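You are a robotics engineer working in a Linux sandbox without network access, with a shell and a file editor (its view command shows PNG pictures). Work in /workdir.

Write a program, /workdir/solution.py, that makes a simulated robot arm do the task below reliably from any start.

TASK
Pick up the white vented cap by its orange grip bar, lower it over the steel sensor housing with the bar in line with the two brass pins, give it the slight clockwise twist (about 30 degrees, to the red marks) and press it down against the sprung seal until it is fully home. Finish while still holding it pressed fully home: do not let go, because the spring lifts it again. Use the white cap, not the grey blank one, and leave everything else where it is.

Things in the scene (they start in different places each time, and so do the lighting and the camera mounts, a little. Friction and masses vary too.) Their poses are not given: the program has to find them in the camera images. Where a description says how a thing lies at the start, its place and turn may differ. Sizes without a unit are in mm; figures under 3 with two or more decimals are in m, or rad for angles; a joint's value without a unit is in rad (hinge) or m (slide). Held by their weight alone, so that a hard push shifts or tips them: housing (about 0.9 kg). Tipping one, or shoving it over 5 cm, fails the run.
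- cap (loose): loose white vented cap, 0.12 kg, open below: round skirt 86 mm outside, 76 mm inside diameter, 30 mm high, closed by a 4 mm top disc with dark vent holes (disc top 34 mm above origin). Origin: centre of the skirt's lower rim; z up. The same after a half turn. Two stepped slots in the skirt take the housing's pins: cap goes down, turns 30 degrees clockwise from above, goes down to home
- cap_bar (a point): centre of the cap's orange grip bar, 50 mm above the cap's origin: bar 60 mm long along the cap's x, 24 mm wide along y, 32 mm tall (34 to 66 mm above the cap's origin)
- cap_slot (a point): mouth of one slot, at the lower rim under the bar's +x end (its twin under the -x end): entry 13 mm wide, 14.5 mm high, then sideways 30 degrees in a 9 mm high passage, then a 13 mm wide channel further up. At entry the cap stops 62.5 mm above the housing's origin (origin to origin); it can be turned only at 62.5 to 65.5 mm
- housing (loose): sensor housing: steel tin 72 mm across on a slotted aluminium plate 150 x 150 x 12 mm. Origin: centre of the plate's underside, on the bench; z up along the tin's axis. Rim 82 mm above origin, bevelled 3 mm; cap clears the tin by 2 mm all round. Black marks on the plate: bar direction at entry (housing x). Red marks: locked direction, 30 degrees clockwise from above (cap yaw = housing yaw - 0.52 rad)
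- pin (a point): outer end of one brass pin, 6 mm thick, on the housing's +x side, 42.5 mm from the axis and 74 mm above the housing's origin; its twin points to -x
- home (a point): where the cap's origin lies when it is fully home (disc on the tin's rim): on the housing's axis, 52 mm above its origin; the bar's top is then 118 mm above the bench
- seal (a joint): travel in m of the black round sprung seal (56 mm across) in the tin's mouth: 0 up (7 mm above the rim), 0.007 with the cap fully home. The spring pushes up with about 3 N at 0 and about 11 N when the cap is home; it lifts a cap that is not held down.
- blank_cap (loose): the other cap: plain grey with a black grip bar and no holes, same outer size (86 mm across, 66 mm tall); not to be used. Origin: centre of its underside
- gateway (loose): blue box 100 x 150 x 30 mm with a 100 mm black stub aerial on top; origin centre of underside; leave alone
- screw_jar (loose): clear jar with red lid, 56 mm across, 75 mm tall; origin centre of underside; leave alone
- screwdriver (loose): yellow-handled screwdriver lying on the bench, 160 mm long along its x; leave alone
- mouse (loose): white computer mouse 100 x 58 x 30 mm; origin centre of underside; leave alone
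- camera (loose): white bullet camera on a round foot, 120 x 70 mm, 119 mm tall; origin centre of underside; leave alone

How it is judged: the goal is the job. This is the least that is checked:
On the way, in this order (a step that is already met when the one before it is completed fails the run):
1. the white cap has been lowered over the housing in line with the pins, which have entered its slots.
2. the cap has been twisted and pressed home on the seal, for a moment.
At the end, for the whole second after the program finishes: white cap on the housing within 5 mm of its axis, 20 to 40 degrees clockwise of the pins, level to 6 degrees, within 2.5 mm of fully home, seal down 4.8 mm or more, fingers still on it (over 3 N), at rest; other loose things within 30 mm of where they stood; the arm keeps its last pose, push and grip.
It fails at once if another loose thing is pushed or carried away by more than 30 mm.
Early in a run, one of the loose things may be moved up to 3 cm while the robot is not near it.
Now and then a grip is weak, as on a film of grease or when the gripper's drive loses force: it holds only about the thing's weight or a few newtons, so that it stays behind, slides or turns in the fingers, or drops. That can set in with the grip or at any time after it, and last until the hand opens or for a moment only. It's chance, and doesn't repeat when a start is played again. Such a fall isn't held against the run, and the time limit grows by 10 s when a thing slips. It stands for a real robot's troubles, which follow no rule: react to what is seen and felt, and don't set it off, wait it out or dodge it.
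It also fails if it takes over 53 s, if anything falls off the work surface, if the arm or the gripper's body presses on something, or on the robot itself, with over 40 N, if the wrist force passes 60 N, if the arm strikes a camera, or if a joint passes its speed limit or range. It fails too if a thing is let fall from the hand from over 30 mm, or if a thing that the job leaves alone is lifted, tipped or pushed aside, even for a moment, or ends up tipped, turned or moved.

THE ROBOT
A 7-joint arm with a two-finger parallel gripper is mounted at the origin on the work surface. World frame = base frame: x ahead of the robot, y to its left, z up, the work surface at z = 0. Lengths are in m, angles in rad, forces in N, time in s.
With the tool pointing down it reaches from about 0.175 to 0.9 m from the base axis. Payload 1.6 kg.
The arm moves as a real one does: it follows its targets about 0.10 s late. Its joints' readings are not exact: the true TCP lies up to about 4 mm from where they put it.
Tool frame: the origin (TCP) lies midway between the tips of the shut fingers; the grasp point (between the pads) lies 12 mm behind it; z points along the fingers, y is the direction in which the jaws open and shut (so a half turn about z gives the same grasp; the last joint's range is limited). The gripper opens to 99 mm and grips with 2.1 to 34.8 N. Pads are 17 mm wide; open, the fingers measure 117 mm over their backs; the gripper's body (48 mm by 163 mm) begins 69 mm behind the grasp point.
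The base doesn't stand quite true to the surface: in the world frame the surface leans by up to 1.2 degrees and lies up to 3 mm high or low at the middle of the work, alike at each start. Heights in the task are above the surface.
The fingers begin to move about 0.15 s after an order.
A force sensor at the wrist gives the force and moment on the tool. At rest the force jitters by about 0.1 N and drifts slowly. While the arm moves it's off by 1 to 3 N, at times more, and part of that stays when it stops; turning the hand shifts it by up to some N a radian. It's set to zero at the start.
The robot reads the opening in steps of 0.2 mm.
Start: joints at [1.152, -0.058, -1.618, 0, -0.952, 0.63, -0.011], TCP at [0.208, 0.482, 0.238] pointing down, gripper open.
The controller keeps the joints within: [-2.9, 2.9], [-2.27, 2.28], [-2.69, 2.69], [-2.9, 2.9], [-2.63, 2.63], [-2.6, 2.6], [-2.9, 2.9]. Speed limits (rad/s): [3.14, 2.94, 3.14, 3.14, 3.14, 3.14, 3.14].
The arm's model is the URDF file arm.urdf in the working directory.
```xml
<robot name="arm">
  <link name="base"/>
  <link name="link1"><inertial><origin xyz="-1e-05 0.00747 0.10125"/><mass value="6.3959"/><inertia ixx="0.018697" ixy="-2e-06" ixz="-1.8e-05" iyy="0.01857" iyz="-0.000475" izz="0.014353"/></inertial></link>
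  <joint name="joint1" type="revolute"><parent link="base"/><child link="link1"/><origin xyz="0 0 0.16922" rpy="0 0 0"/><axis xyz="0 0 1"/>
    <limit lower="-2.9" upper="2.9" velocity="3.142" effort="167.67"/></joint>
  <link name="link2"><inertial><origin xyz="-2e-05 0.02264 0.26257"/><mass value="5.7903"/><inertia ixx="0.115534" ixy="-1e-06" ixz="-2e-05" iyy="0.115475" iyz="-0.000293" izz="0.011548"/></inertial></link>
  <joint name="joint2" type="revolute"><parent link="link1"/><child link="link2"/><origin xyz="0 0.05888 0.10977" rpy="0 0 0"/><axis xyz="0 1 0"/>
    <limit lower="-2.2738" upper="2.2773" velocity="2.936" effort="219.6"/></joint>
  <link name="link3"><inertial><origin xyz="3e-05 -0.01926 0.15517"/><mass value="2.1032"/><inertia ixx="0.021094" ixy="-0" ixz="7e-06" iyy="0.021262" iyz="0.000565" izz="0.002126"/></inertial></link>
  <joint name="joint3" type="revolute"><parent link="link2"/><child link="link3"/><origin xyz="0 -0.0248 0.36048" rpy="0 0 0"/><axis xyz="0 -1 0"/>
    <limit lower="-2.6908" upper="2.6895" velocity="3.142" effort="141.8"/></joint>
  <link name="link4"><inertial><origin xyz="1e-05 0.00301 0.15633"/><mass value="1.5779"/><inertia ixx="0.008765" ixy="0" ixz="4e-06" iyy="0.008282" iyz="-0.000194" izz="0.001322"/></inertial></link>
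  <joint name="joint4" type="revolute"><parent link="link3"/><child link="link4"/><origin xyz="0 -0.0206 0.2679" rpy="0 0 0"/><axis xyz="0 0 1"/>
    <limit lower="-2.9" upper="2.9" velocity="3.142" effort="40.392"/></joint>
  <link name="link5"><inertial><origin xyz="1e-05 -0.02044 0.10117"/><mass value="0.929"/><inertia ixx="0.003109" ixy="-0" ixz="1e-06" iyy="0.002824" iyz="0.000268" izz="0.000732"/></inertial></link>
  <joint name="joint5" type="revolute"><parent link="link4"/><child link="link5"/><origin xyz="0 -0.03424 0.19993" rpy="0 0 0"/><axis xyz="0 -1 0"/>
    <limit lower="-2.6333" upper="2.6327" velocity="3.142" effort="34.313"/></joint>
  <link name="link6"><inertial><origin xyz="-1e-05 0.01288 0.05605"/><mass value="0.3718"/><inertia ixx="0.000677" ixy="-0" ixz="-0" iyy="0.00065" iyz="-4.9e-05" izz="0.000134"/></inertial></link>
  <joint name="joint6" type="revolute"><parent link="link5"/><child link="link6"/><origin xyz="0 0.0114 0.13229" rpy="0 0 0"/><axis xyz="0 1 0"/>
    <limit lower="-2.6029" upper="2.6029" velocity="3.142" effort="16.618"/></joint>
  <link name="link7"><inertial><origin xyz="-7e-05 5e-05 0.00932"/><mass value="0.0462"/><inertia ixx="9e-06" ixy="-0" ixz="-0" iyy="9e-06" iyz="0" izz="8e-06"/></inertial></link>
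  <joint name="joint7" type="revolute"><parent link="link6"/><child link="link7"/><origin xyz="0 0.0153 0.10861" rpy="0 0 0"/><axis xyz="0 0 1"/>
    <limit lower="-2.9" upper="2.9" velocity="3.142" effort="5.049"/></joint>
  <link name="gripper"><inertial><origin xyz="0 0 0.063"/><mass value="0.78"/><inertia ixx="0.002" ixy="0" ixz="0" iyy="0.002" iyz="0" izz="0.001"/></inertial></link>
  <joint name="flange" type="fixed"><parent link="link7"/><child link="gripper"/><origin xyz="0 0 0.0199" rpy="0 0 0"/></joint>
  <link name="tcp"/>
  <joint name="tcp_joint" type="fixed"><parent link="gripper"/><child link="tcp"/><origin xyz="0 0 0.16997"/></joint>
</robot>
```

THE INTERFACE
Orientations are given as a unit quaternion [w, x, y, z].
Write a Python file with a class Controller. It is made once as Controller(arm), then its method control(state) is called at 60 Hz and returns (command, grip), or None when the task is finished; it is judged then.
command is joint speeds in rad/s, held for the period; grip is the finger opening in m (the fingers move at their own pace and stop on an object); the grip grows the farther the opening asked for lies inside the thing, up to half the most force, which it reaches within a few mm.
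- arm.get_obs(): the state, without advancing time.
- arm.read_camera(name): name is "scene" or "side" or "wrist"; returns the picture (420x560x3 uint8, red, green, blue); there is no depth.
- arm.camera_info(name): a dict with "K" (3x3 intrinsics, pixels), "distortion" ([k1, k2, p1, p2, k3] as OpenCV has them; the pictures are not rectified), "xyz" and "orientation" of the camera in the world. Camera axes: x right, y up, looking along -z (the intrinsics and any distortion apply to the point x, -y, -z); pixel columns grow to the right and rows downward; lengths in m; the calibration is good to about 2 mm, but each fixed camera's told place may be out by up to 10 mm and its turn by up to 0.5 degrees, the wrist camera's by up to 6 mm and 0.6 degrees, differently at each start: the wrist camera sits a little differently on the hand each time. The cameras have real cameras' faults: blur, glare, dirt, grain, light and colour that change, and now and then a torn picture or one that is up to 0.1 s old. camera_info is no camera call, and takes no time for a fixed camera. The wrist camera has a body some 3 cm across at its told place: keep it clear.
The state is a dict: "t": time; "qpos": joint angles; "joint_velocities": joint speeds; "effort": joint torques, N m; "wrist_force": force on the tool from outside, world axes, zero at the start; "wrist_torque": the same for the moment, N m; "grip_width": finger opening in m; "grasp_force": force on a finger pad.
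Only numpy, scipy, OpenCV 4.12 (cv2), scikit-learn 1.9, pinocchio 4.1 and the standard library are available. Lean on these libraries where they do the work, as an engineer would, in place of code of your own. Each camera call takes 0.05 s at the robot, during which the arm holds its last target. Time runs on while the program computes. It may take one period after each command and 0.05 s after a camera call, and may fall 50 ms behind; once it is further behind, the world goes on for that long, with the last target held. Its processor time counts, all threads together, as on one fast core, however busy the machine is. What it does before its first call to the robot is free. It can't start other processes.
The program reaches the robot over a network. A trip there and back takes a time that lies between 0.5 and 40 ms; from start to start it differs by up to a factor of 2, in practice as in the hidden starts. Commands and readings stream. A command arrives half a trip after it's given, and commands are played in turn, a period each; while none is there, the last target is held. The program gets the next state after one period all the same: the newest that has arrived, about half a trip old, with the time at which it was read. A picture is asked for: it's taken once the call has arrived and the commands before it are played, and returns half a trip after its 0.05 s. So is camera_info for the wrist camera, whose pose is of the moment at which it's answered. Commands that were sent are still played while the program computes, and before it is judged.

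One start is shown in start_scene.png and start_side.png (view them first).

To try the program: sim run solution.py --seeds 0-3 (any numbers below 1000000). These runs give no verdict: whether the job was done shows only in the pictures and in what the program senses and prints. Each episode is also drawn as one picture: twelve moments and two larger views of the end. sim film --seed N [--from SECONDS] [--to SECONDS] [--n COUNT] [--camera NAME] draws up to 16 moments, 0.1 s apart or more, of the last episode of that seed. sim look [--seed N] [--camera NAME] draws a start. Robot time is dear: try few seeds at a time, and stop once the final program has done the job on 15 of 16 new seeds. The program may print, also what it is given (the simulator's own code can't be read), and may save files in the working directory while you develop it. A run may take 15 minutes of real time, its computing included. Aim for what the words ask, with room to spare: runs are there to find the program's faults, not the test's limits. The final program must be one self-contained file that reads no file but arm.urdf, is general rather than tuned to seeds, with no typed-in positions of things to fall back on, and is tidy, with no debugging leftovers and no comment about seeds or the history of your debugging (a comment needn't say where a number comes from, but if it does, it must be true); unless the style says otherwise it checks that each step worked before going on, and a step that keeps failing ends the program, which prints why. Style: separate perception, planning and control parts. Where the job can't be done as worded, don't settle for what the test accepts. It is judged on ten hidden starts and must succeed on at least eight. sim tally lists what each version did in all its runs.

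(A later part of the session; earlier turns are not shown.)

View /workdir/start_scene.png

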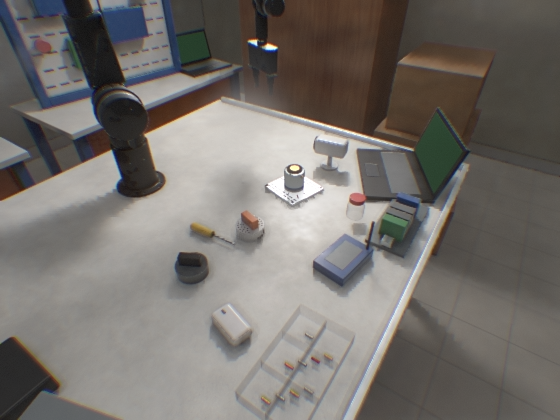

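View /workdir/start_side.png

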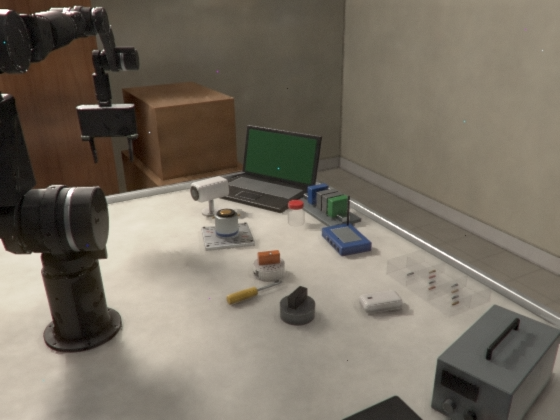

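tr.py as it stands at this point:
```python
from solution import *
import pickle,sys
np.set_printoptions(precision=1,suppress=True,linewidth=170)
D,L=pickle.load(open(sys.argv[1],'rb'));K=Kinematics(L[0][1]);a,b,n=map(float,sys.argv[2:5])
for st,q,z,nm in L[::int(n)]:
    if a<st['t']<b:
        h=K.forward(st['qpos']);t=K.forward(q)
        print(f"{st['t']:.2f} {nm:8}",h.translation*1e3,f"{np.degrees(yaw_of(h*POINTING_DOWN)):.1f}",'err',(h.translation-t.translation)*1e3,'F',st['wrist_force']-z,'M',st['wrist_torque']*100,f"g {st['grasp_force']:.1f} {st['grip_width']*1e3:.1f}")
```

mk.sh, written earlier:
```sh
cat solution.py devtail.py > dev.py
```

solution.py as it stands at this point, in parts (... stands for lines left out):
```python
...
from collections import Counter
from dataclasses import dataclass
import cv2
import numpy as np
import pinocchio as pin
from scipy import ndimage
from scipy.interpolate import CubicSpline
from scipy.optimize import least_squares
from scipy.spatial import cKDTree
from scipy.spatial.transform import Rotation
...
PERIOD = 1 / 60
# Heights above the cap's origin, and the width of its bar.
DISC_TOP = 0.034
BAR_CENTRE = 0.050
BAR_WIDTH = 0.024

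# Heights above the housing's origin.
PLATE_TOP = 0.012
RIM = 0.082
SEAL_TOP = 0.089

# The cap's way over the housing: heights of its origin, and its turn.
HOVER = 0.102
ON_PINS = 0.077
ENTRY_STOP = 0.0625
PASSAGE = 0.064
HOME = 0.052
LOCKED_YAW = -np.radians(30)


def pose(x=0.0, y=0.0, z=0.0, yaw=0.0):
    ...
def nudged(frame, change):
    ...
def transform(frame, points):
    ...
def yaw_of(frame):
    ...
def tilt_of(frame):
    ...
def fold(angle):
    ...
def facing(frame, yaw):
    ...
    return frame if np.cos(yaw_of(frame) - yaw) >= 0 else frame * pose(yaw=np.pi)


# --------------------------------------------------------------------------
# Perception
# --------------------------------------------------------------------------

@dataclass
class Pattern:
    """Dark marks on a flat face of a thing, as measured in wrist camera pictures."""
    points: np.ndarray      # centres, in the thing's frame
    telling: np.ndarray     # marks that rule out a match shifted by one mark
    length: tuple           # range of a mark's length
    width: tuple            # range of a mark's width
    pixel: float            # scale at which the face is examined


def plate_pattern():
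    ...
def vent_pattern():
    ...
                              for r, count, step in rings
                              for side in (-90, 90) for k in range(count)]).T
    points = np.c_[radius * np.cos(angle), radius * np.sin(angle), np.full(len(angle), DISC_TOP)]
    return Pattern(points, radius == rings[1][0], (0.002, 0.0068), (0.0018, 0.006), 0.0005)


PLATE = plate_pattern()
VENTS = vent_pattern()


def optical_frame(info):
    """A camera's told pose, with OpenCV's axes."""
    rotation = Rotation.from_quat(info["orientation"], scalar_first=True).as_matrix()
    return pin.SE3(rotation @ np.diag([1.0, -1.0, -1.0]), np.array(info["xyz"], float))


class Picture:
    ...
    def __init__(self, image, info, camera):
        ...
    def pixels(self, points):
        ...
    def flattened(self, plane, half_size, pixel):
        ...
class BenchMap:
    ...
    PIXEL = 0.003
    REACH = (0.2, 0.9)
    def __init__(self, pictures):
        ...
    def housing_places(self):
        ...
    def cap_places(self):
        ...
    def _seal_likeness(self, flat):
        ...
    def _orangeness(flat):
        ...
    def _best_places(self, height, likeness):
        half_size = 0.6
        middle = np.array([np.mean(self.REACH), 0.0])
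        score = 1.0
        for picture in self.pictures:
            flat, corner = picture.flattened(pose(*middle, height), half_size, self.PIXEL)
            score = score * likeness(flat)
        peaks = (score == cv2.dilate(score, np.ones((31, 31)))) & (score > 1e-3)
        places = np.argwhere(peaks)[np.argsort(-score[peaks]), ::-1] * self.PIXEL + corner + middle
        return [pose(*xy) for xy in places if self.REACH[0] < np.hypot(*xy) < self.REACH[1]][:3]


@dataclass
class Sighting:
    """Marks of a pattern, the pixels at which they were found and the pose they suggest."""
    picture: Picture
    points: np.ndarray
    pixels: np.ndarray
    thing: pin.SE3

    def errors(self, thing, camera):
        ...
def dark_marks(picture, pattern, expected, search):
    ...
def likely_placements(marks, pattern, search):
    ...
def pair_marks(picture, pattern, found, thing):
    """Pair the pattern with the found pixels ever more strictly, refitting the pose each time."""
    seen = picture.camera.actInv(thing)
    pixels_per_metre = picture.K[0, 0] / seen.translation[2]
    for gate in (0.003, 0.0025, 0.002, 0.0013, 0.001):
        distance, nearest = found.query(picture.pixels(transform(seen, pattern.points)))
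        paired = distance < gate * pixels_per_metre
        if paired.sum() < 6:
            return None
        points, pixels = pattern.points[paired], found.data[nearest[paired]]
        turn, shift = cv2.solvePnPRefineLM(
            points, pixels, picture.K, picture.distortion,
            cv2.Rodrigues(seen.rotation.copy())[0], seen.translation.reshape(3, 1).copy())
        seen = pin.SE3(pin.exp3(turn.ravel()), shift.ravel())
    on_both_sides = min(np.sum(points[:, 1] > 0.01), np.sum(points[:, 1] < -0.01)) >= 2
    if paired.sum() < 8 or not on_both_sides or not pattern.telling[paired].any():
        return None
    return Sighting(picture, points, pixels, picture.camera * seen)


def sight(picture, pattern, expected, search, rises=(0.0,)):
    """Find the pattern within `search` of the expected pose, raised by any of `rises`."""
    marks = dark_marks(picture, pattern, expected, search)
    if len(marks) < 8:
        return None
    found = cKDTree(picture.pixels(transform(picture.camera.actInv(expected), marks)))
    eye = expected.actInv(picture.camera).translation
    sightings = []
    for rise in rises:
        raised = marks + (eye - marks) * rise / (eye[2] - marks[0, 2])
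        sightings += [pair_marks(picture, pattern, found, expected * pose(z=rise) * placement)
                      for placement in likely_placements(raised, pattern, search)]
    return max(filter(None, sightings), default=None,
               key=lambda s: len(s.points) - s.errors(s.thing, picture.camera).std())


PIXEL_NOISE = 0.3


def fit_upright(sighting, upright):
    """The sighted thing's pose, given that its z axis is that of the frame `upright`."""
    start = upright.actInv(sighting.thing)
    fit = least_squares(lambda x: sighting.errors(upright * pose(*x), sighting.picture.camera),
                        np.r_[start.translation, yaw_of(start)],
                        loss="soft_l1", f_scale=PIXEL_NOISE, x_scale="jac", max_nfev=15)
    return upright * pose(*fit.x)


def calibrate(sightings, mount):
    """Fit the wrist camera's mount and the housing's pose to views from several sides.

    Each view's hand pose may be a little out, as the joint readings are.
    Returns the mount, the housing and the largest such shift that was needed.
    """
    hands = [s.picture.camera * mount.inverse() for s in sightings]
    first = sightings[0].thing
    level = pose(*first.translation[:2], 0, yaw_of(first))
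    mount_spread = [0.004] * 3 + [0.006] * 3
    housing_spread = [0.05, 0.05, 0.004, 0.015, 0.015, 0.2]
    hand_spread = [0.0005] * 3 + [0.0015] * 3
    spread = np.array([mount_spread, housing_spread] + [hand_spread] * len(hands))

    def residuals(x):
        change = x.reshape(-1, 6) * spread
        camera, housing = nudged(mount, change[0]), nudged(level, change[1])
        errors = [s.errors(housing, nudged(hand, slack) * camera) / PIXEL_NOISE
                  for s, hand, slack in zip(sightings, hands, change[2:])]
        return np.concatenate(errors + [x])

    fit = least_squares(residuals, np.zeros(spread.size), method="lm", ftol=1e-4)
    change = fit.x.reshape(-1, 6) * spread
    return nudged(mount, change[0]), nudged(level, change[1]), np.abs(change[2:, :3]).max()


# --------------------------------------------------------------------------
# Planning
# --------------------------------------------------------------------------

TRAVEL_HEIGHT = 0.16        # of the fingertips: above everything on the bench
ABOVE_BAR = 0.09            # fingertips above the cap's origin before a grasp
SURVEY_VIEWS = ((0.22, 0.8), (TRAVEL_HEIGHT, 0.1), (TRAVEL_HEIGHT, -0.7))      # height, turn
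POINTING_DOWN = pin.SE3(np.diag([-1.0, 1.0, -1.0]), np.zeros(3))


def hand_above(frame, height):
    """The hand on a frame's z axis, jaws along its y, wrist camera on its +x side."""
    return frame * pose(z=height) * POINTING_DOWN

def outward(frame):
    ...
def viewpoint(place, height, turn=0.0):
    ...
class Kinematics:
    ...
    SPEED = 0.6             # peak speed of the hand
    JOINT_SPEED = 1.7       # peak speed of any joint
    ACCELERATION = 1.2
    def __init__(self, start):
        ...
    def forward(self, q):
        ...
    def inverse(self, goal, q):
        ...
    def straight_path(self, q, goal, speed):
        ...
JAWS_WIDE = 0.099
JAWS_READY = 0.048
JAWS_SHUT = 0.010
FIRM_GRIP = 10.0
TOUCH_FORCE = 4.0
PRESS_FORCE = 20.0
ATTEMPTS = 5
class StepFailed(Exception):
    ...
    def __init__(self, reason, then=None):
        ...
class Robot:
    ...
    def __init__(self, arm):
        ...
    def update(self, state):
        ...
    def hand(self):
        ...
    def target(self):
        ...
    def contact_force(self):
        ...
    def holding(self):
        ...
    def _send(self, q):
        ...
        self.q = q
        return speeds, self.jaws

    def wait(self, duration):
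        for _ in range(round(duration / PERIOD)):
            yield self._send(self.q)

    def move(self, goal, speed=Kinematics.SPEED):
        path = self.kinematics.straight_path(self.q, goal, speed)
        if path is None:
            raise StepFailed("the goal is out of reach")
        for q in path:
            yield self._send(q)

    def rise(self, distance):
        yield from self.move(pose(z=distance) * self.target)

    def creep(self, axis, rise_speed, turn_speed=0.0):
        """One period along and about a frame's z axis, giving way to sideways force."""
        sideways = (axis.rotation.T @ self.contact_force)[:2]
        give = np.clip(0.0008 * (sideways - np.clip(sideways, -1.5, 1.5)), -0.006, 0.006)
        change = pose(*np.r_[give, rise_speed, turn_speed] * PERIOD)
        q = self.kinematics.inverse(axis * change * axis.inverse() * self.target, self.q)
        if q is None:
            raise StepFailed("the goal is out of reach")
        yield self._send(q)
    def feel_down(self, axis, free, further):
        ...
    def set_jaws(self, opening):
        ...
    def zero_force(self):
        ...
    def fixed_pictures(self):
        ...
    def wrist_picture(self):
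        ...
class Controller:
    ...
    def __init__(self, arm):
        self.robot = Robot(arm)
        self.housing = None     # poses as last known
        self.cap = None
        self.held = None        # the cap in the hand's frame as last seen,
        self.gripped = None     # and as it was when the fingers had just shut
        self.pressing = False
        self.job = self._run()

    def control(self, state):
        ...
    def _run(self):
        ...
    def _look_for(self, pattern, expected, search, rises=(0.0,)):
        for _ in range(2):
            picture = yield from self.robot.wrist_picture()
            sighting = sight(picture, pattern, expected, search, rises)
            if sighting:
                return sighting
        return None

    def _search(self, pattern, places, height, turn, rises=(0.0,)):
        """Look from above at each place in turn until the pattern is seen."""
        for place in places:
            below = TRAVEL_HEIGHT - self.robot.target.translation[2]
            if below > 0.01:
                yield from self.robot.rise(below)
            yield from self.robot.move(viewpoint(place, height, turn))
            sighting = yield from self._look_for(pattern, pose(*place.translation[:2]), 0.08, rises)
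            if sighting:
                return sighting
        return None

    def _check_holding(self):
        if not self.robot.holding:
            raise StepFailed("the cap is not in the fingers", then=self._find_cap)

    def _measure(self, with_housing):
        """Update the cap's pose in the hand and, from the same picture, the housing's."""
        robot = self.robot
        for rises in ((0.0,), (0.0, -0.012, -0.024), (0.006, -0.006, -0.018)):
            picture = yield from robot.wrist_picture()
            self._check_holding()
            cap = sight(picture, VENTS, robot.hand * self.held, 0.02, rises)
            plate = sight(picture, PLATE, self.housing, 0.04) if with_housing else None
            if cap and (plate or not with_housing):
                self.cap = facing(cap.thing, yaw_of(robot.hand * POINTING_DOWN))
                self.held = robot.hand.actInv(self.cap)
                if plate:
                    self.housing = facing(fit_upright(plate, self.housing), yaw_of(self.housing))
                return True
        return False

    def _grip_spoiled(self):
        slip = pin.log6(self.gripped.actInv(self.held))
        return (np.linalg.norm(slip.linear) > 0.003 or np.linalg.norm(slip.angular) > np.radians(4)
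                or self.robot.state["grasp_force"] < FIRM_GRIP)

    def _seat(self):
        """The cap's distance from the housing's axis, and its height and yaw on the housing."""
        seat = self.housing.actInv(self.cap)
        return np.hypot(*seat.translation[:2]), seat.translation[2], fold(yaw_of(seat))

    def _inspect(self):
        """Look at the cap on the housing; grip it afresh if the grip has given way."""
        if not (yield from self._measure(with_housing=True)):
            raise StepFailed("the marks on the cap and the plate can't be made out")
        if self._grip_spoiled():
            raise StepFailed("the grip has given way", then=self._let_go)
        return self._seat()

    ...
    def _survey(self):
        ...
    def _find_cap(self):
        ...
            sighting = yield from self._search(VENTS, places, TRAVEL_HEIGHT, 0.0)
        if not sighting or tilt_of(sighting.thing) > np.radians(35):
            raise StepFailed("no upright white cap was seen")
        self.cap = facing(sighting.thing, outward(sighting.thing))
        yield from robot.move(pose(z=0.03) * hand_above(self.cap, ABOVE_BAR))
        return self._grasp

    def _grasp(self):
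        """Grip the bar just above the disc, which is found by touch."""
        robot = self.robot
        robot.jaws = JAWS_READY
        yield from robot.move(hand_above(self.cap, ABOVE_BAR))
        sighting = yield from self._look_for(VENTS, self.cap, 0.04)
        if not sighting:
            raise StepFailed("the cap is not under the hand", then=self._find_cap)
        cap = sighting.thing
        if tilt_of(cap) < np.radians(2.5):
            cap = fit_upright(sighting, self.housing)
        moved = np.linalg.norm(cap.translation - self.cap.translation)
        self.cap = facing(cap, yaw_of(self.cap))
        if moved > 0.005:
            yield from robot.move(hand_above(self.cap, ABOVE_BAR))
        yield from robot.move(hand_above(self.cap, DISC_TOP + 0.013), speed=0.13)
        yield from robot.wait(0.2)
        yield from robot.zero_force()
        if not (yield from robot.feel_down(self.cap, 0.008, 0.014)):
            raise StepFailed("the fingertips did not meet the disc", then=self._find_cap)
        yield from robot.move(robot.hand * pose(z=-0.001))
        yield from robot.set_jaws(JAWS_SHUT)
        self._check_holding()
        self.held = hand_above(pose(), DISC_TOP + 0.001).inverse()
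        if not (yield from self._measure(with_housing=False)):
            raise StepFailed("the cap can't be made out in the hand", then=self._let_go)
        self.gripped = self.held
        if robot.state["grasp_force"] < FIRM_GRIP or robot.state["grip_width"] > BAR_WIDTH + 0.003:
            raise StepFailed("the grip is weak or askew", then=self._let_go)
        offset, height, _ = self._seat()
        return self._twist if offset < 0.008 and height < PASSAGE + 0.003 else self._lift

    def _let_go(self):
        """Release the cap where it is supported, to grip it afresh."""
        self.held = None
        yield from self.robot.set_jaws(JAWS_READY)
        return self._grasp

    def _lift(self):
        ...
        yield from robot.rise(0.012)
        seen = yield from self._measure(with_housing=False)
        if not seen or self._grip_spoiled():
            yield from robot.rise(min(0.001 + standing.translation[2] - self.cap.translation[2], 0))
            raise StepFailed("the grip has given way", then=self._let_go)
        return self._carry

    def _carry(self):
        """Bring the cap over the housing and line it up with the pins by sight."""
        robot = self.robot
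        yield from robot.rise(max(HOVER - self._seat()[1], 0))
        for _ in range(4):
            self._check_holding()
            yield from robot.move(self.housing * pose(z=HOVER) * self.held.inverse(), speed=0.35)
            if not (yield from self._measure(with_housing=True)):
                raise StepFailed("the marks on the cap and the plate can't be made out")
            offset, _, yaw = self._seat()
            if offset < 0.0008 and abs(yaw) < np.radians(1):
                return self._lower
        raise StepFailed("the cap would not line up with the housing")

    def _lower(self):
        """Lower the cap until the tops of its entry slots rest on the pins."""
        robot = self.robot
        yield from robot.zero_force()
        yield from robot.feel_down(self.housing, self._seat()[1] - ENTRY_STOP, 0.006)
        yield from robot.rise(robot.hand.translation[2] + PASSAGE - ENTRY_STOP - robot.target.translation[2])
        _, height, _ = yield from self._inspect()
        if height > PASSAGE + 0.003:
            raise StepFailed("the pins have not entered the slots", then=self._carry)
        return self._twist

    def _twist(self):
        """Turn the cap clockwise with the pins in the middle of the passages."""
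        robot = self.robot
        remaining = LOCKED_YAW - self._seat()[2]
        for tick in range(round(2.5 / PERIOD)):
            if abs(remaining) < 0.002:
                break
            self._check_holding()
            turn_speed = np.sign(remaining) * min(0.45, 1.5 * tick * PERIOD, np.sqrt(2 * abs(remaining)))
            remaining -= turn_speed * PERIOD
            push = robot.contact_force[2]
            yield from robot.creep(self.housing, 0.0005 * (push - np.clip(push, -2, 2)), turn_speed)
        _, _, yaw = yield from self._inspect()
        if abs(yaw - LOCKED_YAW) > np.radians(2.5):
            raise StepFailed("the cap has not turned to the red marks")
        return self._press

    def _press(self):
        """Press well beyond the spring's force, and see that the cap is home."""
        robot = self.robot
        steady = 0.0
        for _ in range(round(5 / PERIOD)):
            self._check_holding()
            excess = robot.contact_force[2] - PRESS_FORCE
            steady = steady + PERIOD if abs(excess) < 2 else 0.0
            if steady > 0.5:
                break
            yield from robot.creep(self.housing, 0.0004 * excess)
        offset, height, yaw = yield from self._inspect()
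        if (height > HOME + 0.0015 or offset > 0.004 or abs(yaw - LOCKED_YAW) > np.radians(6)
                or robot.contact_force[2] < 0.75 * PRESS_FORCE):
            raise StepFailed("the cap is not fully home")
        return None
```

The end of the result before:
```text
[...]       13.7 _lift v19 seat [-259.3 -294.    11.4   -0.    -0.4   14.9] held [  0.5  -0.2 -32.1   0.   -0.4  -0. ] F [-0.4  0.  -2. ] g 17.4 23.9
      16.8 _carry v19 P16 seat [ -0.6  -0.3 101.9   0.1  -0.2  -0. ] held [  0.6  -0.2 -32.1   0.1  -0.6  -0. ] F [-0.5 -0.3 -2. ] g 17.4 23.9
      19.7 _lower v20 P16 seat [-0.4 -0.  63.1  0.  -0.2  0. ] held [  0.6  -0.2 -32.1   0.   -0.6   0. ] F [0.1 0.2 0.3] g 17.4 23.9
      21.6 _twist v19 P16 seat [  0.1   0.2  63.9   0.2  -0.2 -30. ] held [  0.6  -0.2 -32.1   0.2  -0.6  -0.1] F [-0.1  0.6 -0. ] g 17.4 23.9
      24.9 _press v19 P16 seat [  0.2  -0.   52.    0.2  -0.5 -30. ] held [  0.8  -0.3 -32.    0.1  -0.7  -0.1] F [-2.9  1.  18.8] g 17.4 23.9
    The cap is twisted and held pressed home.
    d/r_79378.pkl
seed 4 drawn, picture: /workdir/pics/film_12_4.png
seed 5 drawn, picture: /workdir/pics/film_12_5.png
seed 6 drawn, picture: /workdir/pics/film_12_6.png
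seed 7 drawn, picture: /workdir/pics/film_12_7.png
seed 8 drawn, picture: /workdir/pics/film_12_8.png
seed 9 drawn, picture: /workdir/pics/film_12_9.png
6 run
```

```bash
cd /workdir; cat > t2.py <<'E'
from solution import *
import pickle,glob,time
np.set_printoptions(precision=3,suppress=True,linewidth=170)
I=[]
for f in sorted(glob.glob('d/r_*')):
    D,L=pickle.load(open(f,'rb'));P=[Picture(d['im'],d,pin.SE3(d['cam'])) for d in D if d['n']=='fixed']
    out=[]
    for pp,h,fn in((P[:2],SEAL_TOP,'_seal_likeness'),(P[-2:],BAR_CENTRE,'_orangeness')):
        B=BenchMap(pp);sc=1
        for p in pp: sc=sc*getattr(B,fn)(p.flattened(pose(.55,0,h),.6,.003)[0])
        Y,X=np.indices(sc.shape)*.003-.6;r=np.hypot(X+.55,Y)
        pk=(sc==cv2.dilate(sc,np.ones((31,31))))&(r>.2)&(r<.9);out.append(np.sort(sc[pk])[::-1][:3])
    print(f,*out)
    I.append(D[-1]['im'][...,::-1])
I=I[:9]
while len(I)%3: I.append(I[0]*0)
cv2.imwrite('m.png',np.vstack([np.hstack(I[i:i+3]) for i in range(0,len(I),3)]))
E
python t2.py; python tr.py d/r_76746.pkl 11.7 12.8 4
```

View /workdir/m.png

```text
d/r_67540.pkl [0.321 0.139 0.123] [0.13  0.009 0.   ]
d/r_76746.pkl [0.39  0.08  0.046] [0.132 0.002 0.001]
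d/r_79378.pkl [0.391 0.134 0.131] [0.203 0.004 0.   ]
d/r_82433.pkl [0.341 0.164 0.135] [0.183 0.003 0.   ]
d/r_89874.pkl [0.369 0.115 0.101] [0.225 0.03  0.018]
d/r_92750.pkl [0.298 0.113 0.112] [0.223 0.027 0.002]
d/r_9972.pkl [0.259 0.104 0.103] [0.183 0.006 0.   ]
11.78 _lift    [ 522.3 -232.    31.8] -17.2 err [ 0.1 -0.1 -0. ] F [ 0.3 -0.1 -1.4] M [ 0.  -0.8 -1.1] g 17.4 23.9
11.84 _lift    [ 522.3 -232.    31.9] -17.1 err [ 0.2 -0.1 -2. ] F [ 0.4 -0.1 -1.7] M [-0.4 -0.9 -1.7] g 17.4 23.9
11.91 _lift    [ 522.  -232.    32.2] -17.2 err [-0.1  0.  -6.1] F [ 0.3 -0.3 -1.9] M [-0.1 -0.5 -1. ] g 17.4 23.9
11.97 _lift    [ 521.5 -231.7   34.2] -17.2 err [-0.6  0.3 -8.1] F [-0.5 -0.6 -2.2] M [ 0.3  2.3 -0.1] g 17.4 23.9
12.04 _lift    [ 521.6 -231.7   38.3] -17.2 err [-0.6  0.2 -5.4] F [-0.7  0.3 -1.8] M [ 1.4  2.5 -0.8] g 17.4 23.9
12.11 _lift    [ 522.6 -232.2   42.8] -17.2 err [ 0.5 -0.2 -0.9] F [-0.3 -0.4 -1.3] M [-1.4  1.1 -1. ] g 17.4 23.9
12.18 _lift    [ 523.6 -232.6   45.4] -17.2 err [ 1.5 -0.7  1.7] F [ 0.7 -0.2 -1.2] M [-1.7 -1.3 -1.8] g 17.4 23.9
12.24 _lift    [ 523.5 -232.6   45.7] -17.2 err [ 1.3 -0.6  2. ] F [ 0.2 -0.4 -2.1] M [-0.6  0.9 -2.2] g 17.4 23.9
12.31 _lift    [ 523.2 -232.5   45.4] -17.2 err [ 1.  -0.5  1.6] F [ 0.1 -0.1 -1. ] M [ 0.2  0.8 -1.5] g 12.7 23.9
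12.38 _lift    [ 522.9 -232.3   44.8] -17.2 err [ 0.7 -0.4  1.1] F [ 0.2 -0.  -1.6] M [ 0.3  0.  -2. ] g 17.4 23.9
12.44 _lift    [ 522.6 -232.2   44.3] -17.2 err [ 0.5 -0.2  0.6] F [ 0.4 -0.3 -1.3] M [ 0.  -1.3 -0.5] g 17.4 23.9
12.51 _lift    [ 522.4 -232.1   44.1] -17.2 err [ 0.3 -0.2  0.3] F [ 0.3  0.  -1.5] M [ 0.3 -1.7 -1.7] g 17.4 23.9
12.57 _lift    [ 522.4 -232.1   44. ] -17.2 err [ 0.2 -0.1  0.3] F [ 0.2 -0.2 -1.4] M [-0.6 -1.7 -2.8] g 17.4 23.9
12.64 _lift    [ 522.3 -232.1   44. ] -17.2 err [ 0.2 -0.1  0.2] F [ 0.7 -0.5 -1.6] M [-0.6 -1.9 -2.3] g 17.4 23.9
12.78 _carry   [ 522.3 -232.1   43.9] -17.2 err [ 0.2 -0.1 -0.6] F [ 0.4 -0.3 -1.6] M [-0.6 -1.7 -3.1] g 17.4 23.9
```

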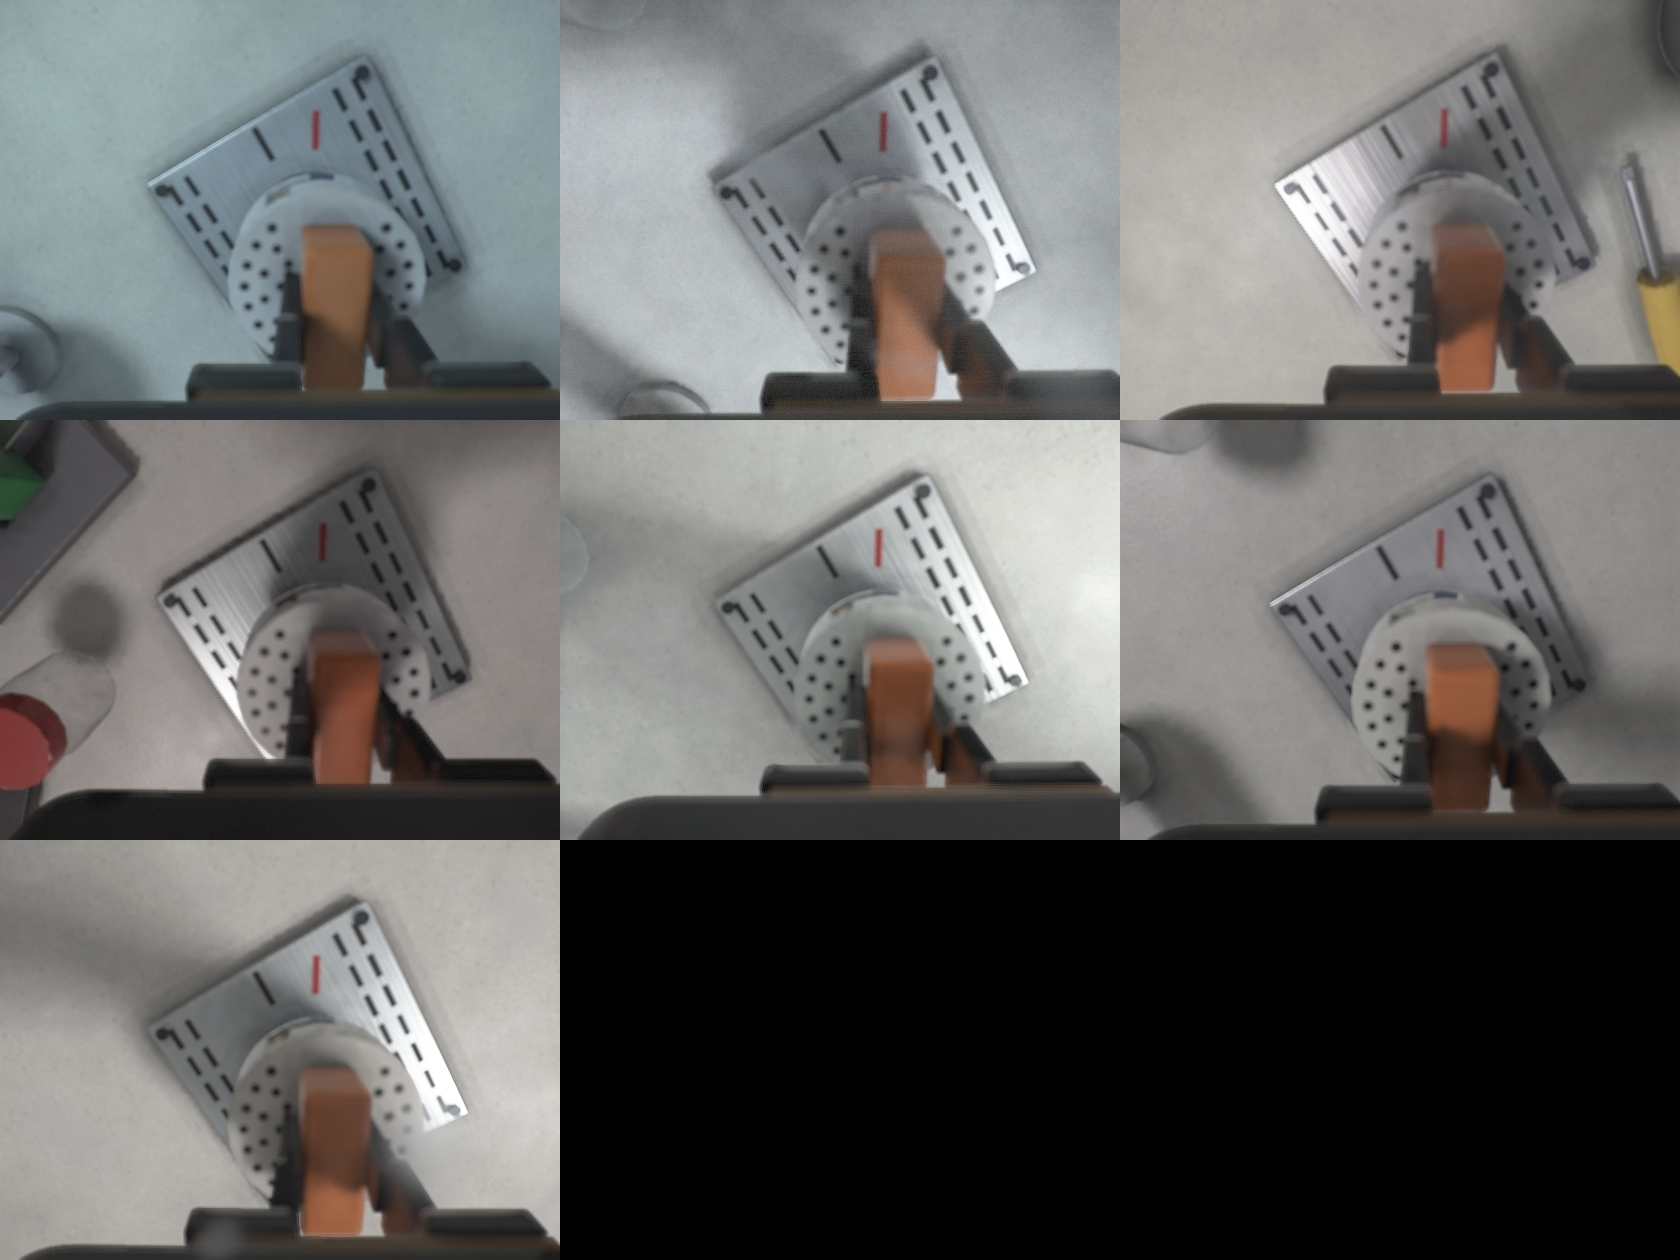

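```bash
cd /workdir; cat > ed.py <<'E'
s=open('solution.py').read()
def rep(a,b):
    global s
    assert s.count(a)==1,(s.count(a),a)
    s=s.replace(a,b)
def between(a,b,new):
    global s
    i=s.index(a);j=s.index(b,i) if b else len(s)
    s=s[:i]+new+s[j:]
rep("RIM = 0.082\n","")
rep("HOVER = 0.102\nON_PINS = 0.077\n","CARRY = 0.122           # clears the seal even if the bar slides to the fingertips\nHOVER = 0.100\n")
rep("(score > 1e-3)","(score > max(0.01, 0.4 * score.max()))")
rep("""        score = 1.0
        for picture in self.pictures:
            flat, corner = picture.flattened(pose(*middle, height), half_size, self.PIXEL)
            score = score * likeness(flat)
""","""        score = 1.0
        for picture in self.pictures:
            flat, corner = picture.flattened(pose(*middle, height), half_size, self.PIXEL)
            score = score * likeness(flat)
        places = np.dstack(np.indices(score.shape)[::-1]) * self.PIXEL + corner + middle
        distance = np.linalg.norm(places, axis=2)
        score[(distance < self.REACH[0]) | (distance > self.REACH[1])] = 0
""")
between("        places = np.argwhere(peaks)","\n\n@dataclass\nclass Sighting","        return [pose(*xy) for xy in places[peaks][np.argsort(-score[peaks])[:3]]]\n")
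between("    on_both_sides =","        return None\n    return Sighting","    if paired.sum() < FEWEST_MARKS or not pattern.telling[paired].any():\n")
rep("VENTS = vent_pattern()\n","VENTS = vent_pattern()\nFEWEST_MARKS = 9\nPIXEL_NOISE = 0.3\n")
between("def sight(","def fit_upright",'''def sight(picture, pattern, expected, search, rises=(0.0,)):
    """Find the pattern within `search` of the expected pose, raised by any of `rises`."""
    sightings = []
    for rise in rises:
        raised = expected * pose(z=rise)
        marks = dark_marks(picture, pattern, raised, search)
        if len(marks) >= FEWEST_MARKS:
            found = cKDTree(picture.pixels(transform(picture.camera.actInv(raised), marks)))
            sightings += [pair_marks(picture, pattern, found, raised * placement)
                          for placement in likely_placements(marks, pattern, search)]
    return max(filter(None, sightings), default=None,
               key=lambda s: len(s.points) - s.errors(s.thing, picture.camera).std())


''')
rep("def calibrate(",'''def cap_pose(sighting, upright):
    """The cap's pose; a lean from `upright` too small to be sure of is taken as none."""
    if tilt_of(upright.actInv(sighting.thing)) < np.radians(2.5):
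        return fit_upright(sighting, upright)
    return sighting.thing


def calibrate(''')
between("TRAVEL_HEIGHT = ","POINTING_DOWN =",'''TRAVEL_HEIGHT = 0.16        # of the fingertips: above all the loose things
SEARCH_HEIGHT = 0.21
ABOVE_BAR = 0.09            # fingertips above the cap's origin before a grasp
SURVEY_TURNS = (0.8, 0.1, -0.7, -0.3, 0.5)      # the last two are spare, in case of glare
''')
between("    def move(self","    def rise(",'''    def move(self, goal, speed=Kinematics.SPEED):
        """Move straight to the goal; brake on the way if a held cap is lost."""
        path = self.kinematics.straight_path(self.q, goal, speed)
        if path is None:
            raise StepFailed("the goal is out of reach")
        loaded = self.holding
        for q in path:
            if loaded and not self.holding:
                for stride in np.outer(np.linspace(1, 0, 12), q - self.q):
                    yield self._send(self.q + stride)
                return
            yield self._send(q)

''')
rep("        self.pressing = False\n","")
between("    def _search(","    def _check_holding",'''    def _view(self, pattern, place, height, turn, rises=(0.0,)):
        """Go and look for the pattern from above a place."""
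        below = TRAVEL_HEIGHT - self.robot.target.translation[2]
        if below > 0.01:
            yield from self.robot.rise(below)
        yield from self.robot.move(viewpoint(place, height, turn))
        return (yield from self._look_for(pattern, pose(*place.translation[:2]), 0.09, rises))

    def _search(self, pattern, places, turn, rises=(0.0,)):
        """Look at each place, from two sides if need be, until the pattern is seen."""
        for place in places:
            for side in (turn, turn - 0.6):
                sighting = yield from self._view(pattern, place, SEARCH_HEIGHT, side, rises)
                if sighting:
                    return sighting
        return None

''')
between("    def _measure(","    def _seat(",'''    def _measure(self, with_housing):
        """Update the cap's pose in the hand and, where its plate shows too, the housing's.

        Returns whether the cap was seen.
        """
        robot = self.robot
        seen = False
        for rises in ((0.0,), (0.0, -0.012, -0.024), (0.006, -0.006, -0.018)):
            picture = yield from robot.wrist_picture()
            self._check_holding()
            cap = sight(picture, VENTS, robot.hand * self.held, 0.02, rises)
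            if cap:
                square = robot.hand * POINTING_DOWN
                self.cap = facing(cap_pose(cap, square), yaw_of(square))
                self.held = robot.hand.actInv(self.cap)
                seen = True
            plate = with_housing and sight(picture, PLATE, self.housing, 0.04)
            if plate:
                self.housing = facing(fit_upright(plate, self.housing), yaw_of(self.housing))
            if seen and (plate or not with_housing):
                break
        return seen

    def _grip_spoiled(self):
        slip = pin.log6(self.gripped.actInv(self.held))
        return (np.linalg.norm(slip.linear) > 0.002 or np.linalg.norm(slip.angular) > np.radians(4)
                or self.robot.state["grasp_force"] < FIRM_GRIP)

''')
between("    def _inspect(","    def _grasp(",'''    def _seen_seat(self):
        if not (yield from self._measure(with_housing=True)):
            raise StepFailed("the cap can't be made out in the hand")
        return self._seat()

    def _check_grip(self):
        if self._grip_spoiled():
            raise StepFailed("the grip has given way", then=self._let_go)

    # Steps

    def _survey(self):
        """Find the housing and calibrate the wrist camera on its plate."""
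        robot = self.robot
        places = BenchMap(robot.fixed_pictures()).housing_places()
        first = yield from self._search(PLATE, places, SURVEY_TURNS[0])
        if not first:
            raise StepFailed("the housing was not seen")
        sightings = [first]
        for turn in SURVEY_TURNS[1:]:
            sighting = yield from self._view(PLATE, sightings[-1].thing, TRAVEL_HEIGHT, turn)
            if sighting:
                sightings.append(sighting)
            if len(sightings) == 3:
                break
        else:
            raise StepFailed("the housing was seen from too few sides")
        mount, housing, disagreement = calibrate(sightings, robot.mount)
        if disagreement > 0.0008:
            raise StepFailed("the views of the housing disagree")
        robot.mount = mount
        self.housing = facing(housing, outward(housing) - LOCKED_YAW / 2)
        return self._find_cap

    def _find_cap(self):
        """Look where the cap was last known to be, then where the fixed cameras suggest."""
        robot = self.robot
        self.held = sighting = None
        if self.cap is not None:
            yield from robot.set_jaws(JAWS_READY)
            place, self.cap = self.cap, None
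            sighting = yield from self._view(VENTS, place, SEARCH_HEIGHT, 0.0, (0.0, 0.03, 0.06, 0.085))
        if not sighting:
            places = BenchMap(robot.fixed_pictures()).cap_places()
            sighting = yield from self._search(VENTS, places, 0.0, (0.0, 0.025))
        if not sighting or tilt_of(sighting.thing) > np.radians(35):
            yield from robot.move(viewpoint(self.housing, SEARCH_HEIGHT))       # clear the view
            raise StepFailed("no upright white cap was seen")
        self.cap = facing(sighting.thing, outward(sighting.thing))
        return self._grasp

''')
between("        cap = sighting.thing\n","        moved =","        cap = cap_pose(sighting, self.housing)\n")
rep("""        yield from self.robot.set_jaws(JAWS_READY)
        return self._grasp""","""        yield from self.robot.move(self.robot.hand)      # stop pushing
        yield from self.robot.set_jaws(JAWS_READY)
        return self._grasp""")
between("    def _carry(",None,'''    def _carry(self):
        """Raise the cap, bring it over the housing and see how the two lie."""
        robot = self.robot
        yield from robot.rise(CARRY - self._seat()[1])
        self._check_holding()
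        yield from robot.move(self.housing * pose(z=CARRY) * self.held.inverse(), speed=0.35)
        yield from self._seen_seat()
        return self._line_up

    def _line_up(self):
        """Centre the cap just above the tin with its bar along the pins, by sight."""
        yield from self.robot.move(self.housing * pose(z=HOVER) * self.held.inverse(), speed=0.08)
        offset, _, yaw = yield from self._seen_seat()
        if offset > 0.0015 or abs(yaw) > np.radians(1.5):
            raise StepFailed("the cap is not in line with the housing")
        return self._lower

    def _lower(self):
        """Lower the cap until the tops of its entry slots meet the pins, then ease off."""
        robot = self.robot
        yield from robot.zero_force()
        yield from robot.feel_down(self.housing, self._seat()[1] - ENTRY_STOP, 0.006)
        yield from robot.move(pose(z=PASSAGE - ENTRY_STOP) * robot.hand)
        _, height, _ = yield from self._seen_seat()
        if height > PASSAGE + 0.003:
            raise StepFailed("the pins have not entered the slots", then=self._back_off)
        return self._twist

    def _back_off(self):
        yield from self.robot.move(pose(z=HOVER - self._seat()[1]) * self.robot.target, speed=0.06)
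        yield from self._seen_seat()
        return self._line_up

    def _twist(self):
        """Turn the cap clockwise with the pins in the middle of the passages."""
        robot = self.robot
        self._check_grip()
        _, height, yaw = self._seat()
        in_passage = height > ENTRY_STOP - 0.0015
        climb = PASSAGE - height if in_passage else 0.0
        remaining, turn_speed = LOCKED_YAW - yaw, 0.0
        while abs(remaining) > 0.002:
            self._check_holding()
            turn_speed = np.sign(remaining) * min(0.45, abs(turn_speed) + 1.5 * PERIOD,
                                                  np.sqrt(2 * abs(remaining)))
            remaining -= turn_speed * PERIOD
            push = robot.contact_force[2]
            rise_speed = 5 * climb + 0.0005 * (push - np.clip(push, -3, 3))
            climb -= 5 * climb * PERIOD
            yield from robot.creep(self.housing, rise_speed, turn_speed)
        _, _, yaw = yield from self._seen_seat()
        self._check_grip()
        if abs(yaw - LOCKED_YAW) > np.radians(2.5):
            raise StepFailed("the cap has not turned to the red marks")
        return self._press

    def _press(self):
        """Press well beyond the spring's force, and see that the cap is home."""
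        robot = self.robot
        steady = 0.0
        for _ in range(round(5 / PERIOD)):
            self._check_holding()
            excess = robot.contact_force[2] - PRESS_FORCE
            steady = steady + PERIOD if abs(excess) < 2 else 0.0
            if steady > 0.5:
                break
            yield from robot.creep(self.housing, 0.0004 * excess)
        offset, height, yaw = yield from self._seen_seat()
        self._check_grip()
        if height > HOME + 0.0015 or offset > 0.004 or abs(yaw - LOCKED_YAW) > np.radians(6):
            yield from robot.move(pose(z=PASSAGE - height) * robot.hand, speed=0.03)
            raise StepFailed("the cap is not fully home", then=self._twist)
        if robot.contact_force[2] < 0.75 * PRESS_FORCE:
            raise StepFailed("the push has faded")
        return None
''')
open('solution.py','w').write(s)
E
python ed.py && sh mk.sh
cat > inj.py <<'E'

_C2=Controller
class Controller(_C2):
    t0=None
    def control(s,st):
        r=_C2.control(s,st)
        if r is None: return r
        if s.t0 is None and _LOG[-1][3]==STEP: s.t0=st['t']
        if s.t0 is not None and AT<st['t']-s.t0<AT+DUR: return r[0],W
        return r
E
inj(){ (cat dev.py; echo "STEP,AT,DUR,W='$1',$2,$3,$4"; cat inj.py) > fault.py; sim run fault.py --seeds $5; }
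inj _carry 1.7 0.3 0.027 10; inj _line_up 0.1 0.3 0.027 11; inj _lift 0 0.45 0.026 12; inj _press 2.3 1.3 0.0245 13
```

```text
seed 10: ran (40.58 s, 0.24 s of it while the program computed)
  peaks (forces smoothed over 0.04 s; joint_speed as a share of its limit): {'wrist_N': 18.22, 'joint_speed': 0.53}
  printed:
    4.5 s, survey: the views of the housing disagree
      15.9 _grasp P20 P22 P24 cal[ -5.2 -12.8  -5.1   0.3   0.6  -0.1] H[546.1 252.4  -3.8  -0.3  -0.1 -18.9] 3.38 P20 P22 P23 cal[ 3.9 -3.9 -3.6  0.1  0.3  0. ] H[532.1 249.7  -2.3  -0.3   0.1 -19.1] 0.21 v28 v27 v20 seat [ 214.3 -378.7   -1.4   -0.1   -0.    44.4] held [  0.2  -0.2 -34.7  -0.    0.    0. ] F [ 0.1 -0.1 -1.5] g 17.4 23.9
      16.8 _lift v20 seat [ 214.3 -378.8   10.7   -0.1   -0.    44.4] held [  0.2  -0.1 -34.8   0.    0.    0. ] F [ 0.  -0.1 -1. ] g 17.4 23.9
    19.8 s, carry: the cap is not in the fingers
      26.4 _grasp v28 v26 v19 seat [  84.4 -120.6   -0.     0.    -0.1   25.5] held [  0.1  -0.2 -34.8  -0.    0.    0. ] F [-0.  -0.2 -1.6] g 17.4 23.9
      27.4 _lift v19 seat [  84.5 -120.6   12.1    0.    -0.1   25.5] held [  0.2  -0.2 -34.7  -0.    0.    0. ] F [ 0.  -0.1 -1.3] g 17.4 23.9
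      29.6 _carry v17 P16 seat [  0.1  -0.1 122.2   0.   -0.    0.1] held [  0.2  -0.3 -34.8   0.    0.    0.2] F [-0.2 -0.1 -1.3] g 17.4 23.9
      30.7 _line_up v17 P16 seat [  0.   -0.1 100.    0.   -0.   -0.1] held [  0.1  -0.3 -34.9  -0.    0.    0.2] F [ 0.2  0.1 -1.1] g 17.4 23.9
      33.6 _lower v16 P16 seat [-0.  -0.  63.1  0.1 -0.1 -0. ] held [ -0.2  -0.3 -34.3  -0.    0.    0.2] F [-0.  -0.  -0.2] g 17.7 23.9
      35.4 _twist v16 P17 seat [  0.4   0.3  65.    0.1  -0.1 -30. ] held [ -0.   -0.3 -34.   -0.   -0.    0.2] F [-0.1 -0.3 -0.2] g 17.7 23.9
      39.2 _press v16 P19 seat [  0.4   0.4  52.    0.3  -0.2 -30.1] held [ -0.   -0.3 -33.8   0.    0.    0.1] F [-2.7 -1.2 18.8] g 26.2 23.9
    The cap is twisted and held pressed home.
    d/r_77304.pkl
seed 10 drawn, picture: /workdir/pics/film_13_10.png
1 run
seed 11: ran (34.36 s, 0.18 s of it while the program computed)
  peaks (forces smoothed over 0.04 s; joint_speed as a share of its limit): {'wrist_N': 10.36, 'joint_speed': 0.52}
  printed:
      11.5 _grasp P22 P20 P23 cal[-0.2 -4.  -3.5  0.3 -0.4 -0.1] H[463.6 199.6  -2.2   0.   -0.3 -26.2] 0.06 v28 v26 v19 seat [ 189.5 -501.1   -1.8   -0.    -0.1   -1.1] held [  0.2   0.1 -34.1   0.    0.   -0. ] F [ 0.1  0.2 -1.9] g 17.4 23.9
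      12.5 _lift v19 seat [ 189.6 -501.1   10.2   -0.    -0.1   -1.1] held [  0.2   0.1 -34.2   0.    0.   -0. ] F [ 0.2  0.2 -1.5] g 17.4 23.9
      16.4 _carry v20 P16 seat [  0.2  -0.3 122.5   0.   -0.   -0. ] held [  0.1   0.  -34.4   0.    0.   -0.1] F [ 0.3  0.4 -1.8] g 17.4 23.9
    17.3 s, line up: the cap is not in the fingers
      25.1 _grasp v28 v25 v19 seat [  0.7  -0.5  66.6 -18.2  -0.6  -1.6] held [ -0.9  -0.1 -34.    0.    0.   -0.2] F [-0.8  0.3  1. ] g 17.3 23.9
      26.8 _twist v19 P18 seat [  0.2   0.1  64.6 -18.1  -0.6  -5. ] held [ -0.8  -0.  -33.9   0.    0.   -0.2] F [ 0.6 -0.3  3.6] g 17.3 23.9
    26.8 s, twist: the cap has not turned to the red marks
      28.4 _twist v18 P18 seat [ -0.1   0.1  64.4 -18.2  -0.5  -5. ] held [ -0.8  -0.1 -33.9   0.    0.   -0.2] F [-0.6 -0.2  1.7] g 17.3 23.9
    28.4 s, twist: the cap has not turned to the red marks
      29.9 _twist v17 P18 seat [ -0.3   0.   64.1 -18.1  -0.5  -5.1] held [ -0.9  -0.1 -34.1   0.    0.   -0.3] F [ 0.2 -0.3  2.2] g 17.3 23.9
    29.9 s, twist: the cap has not turned to the red marks
      31.5 _twist v19 P18 seat [ -0.2   0.1  64.3 -18.2  -0.5  -5.1] held [ -0.7  -0.  -33.9   0.    0.   -0.3] F [-0.4 -0.5 -0.1] g 17.3 23.9
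    31.5 s, twist: the cap has not turned to the red marks
      33.0 _twist v19 P18 seat [ -0.4   0.1  64.5 -18.2  -0.5  -5.2] held [ -0.7  -0.  -33.9   0.    0.   -0.1] F [-0.  -0.5 -0.7] g 17.4 23.9
    33.0 s, twist: the cap has not turned to the red marks
    Giving up: 'twist' has failed 5 times.
    d/r_68215.pkl
seed 11 drawn, picture: /workdir/pics/film_14_11.png
1 run
seed 12: ran (32.64 s, 0.05 s of it while the program computed)
  peaks (forces smoothed over 0.04 s; joint_speed as a share of its limit): {'wrist_N': 19.11, 'joint_speed': 0.52}
  printed:
      11.4 _grasp P25 P21 P24 cal[1.3 0.9 1.2 0.2 0.1 0. ] H[546.6 188.2   0.9  -0.2  -0.1 -17.8] 0.09 v28 v26 v19 seat [ 140.7 -295.7   -1.1   -0.    -0.1    7.5] held [  0.2  -0.5 -31.6   0.    0.   -0. ] F [-0.5 -0.7 -0.8] g 17.4 23.9
      12.3 _lift v19 seat [ 139.8 -295.8   -1.6   -0.    -0.1    7.5] held [ -1.3  -0.4 -44.9   0.    0.   -0. ] F [-0.1 -0.2  5.1] g 17.4 23.9
    12.6 s, lift: the grip has given way
      18.3 _grasp v26 v19 seat [ 140.2 -296.2   -1.1    0.    -0.1    7.4] held [  0.2  -0.5 -31.6   0.    0.   -0. ] F [-0.5 -0.4 -1. ] g 17.4 23.9
      19.3 _lift v19 seat [ 140.3 -296.3   11.    -0.    -0.1    7.4] held [  0.2  -0.5 -31.6   0.    0.   -0. ] F [-0.1 -0.2 -0.7] g 17.4 23.9
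      22.1 _carry v19 P16 seat [  0.1  -0.3 122.2   0.   -0.   -0. ] held [  0.2  -0.5 -31.6   0.    0.   -0. ] F [-0.2 -0.2 -0.9] g 17.4 23.9
      23.1 _line_up v19 P16 seat [  0.1   0.1 100.4   0.   -0.   -0. ] held [  0.2  -0.5 -31.7   0.    0.   -0. ] F [-0.5 -0.7 -0.5] g 17.4 23.9
      26.0 _lower v19 P16 seat [ 0.2  0.3 63.1  0.  -0.1 -0. ] held [  0.2  -0.5 -31.7   0.    0.   -0. ] F [-0.   0.5 -0.1] g 17.4 23.9
      27.7 _twist v19 P16 seat [  0.7   0.4  65.1   0.1  -0.1 -29.9] held [  0.2  -0.5 -31.6   0.    0.   -0. ] F [ 0.3  0.2 -0.2] g 17.4 23.9
      31.3 _press v19 P16 seat [  0.7   0.3  52.    0.2  -0.1 -30.1] held [  0.3  -0.6 -31.4   0.    0.   -0.1] F [-3.  -0.2 19. ] g 17.4 23.9
    The cap is twisted and held pressed home.
    d/r_79919.pkl
seed 12 drawn, picture: /workdir/pics/film_15_12.png
1 run
seed 13: ran (30.4 s, 0.05 s of it while the program computed)
  peaks (forces smoothed over 0.04 s; joint_speed as a share of its limit): {'wrist_N': 19.15, 'joint_speed': 0.53}
  printed:
    4.4 s, survey: the views of the housing disagree
      16.0 _grasp P23 P20 P24 cal[-5.3 10.2  8.1 -0.6  0.4  0. ] H[514.1 234.7  -2.4  -0.5  -0.  -12.9] 6.89 P23 P20 P24 cal[-1.8 -0.9  0.3 -0.1 -0.2 -0.1] H[529.4 234.6   0.6   0.2  -0.1 -13. ] 0.07 v26 v24 v18 seat [  88.4 -293.3    0.4    0.    -0.1  -25.6] held [ -0.2  -0.1 -31.9   0.    0.   -0.1] F [ 0.2  0.5 -1.8] g 17.4 23.9
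      16.9 _lift v18 seat [  88.6 -293.2   12.6    0.    -0.1  -25.6] held [ -0.1  -0.1 -31.9   0.    0.   -0.1] F [ 0.6  0.6 -1.5] g 17.4 23.9
      19.6 _carry v18 P16 seat [  0.1  -0.5 122.1   0.   -0.   -0. ] held [ -0.3  -0.2 -32.2   0.    0.   -0.1] F [-0.   0.6 -1.7] g 17.4 23.9
      20.7 _line_up v18 P16 seat [  0.3  -0.  100.3   0.   -0.    0. ] held [ -0.2  -0.2 -32.1   0.    0.   -0. ] F [ 0.5  0.3 -1.7] g 17.4 23.9
      23.5 _lower v18 P16 seat [ 0.4  0.  63.1  0.  -0.1 -0. ] held [ -0.3  -0.2 -32.1   0.    0.   -0.1] F [-0.1  0.6 -0.1] g 17.4 23.9
      25.2 _twist v18 P16 seat [  0.6  -0.1  65.1   0.1  -0.  -29.8] held [ -0.1  -0.2 -32.    0.    0.   -0. ] F [-0.3  0.3  0.1] g 17.4 23.9
      29.1 _press v18 P16 seat [  0.8  -0.3  52.1   0.2  -0.2 -30. ] held [ -0.2  -0.2 -31.2   0.    0.   -0.1] F [-2.6 -1.4 19.5] g 22.5 23.9
    The cap is twisted and held pressed home.
    d/r_96424.pkl
seed 13 drawn, picture: /workdir/pics/film_16_13.png
1 run
```

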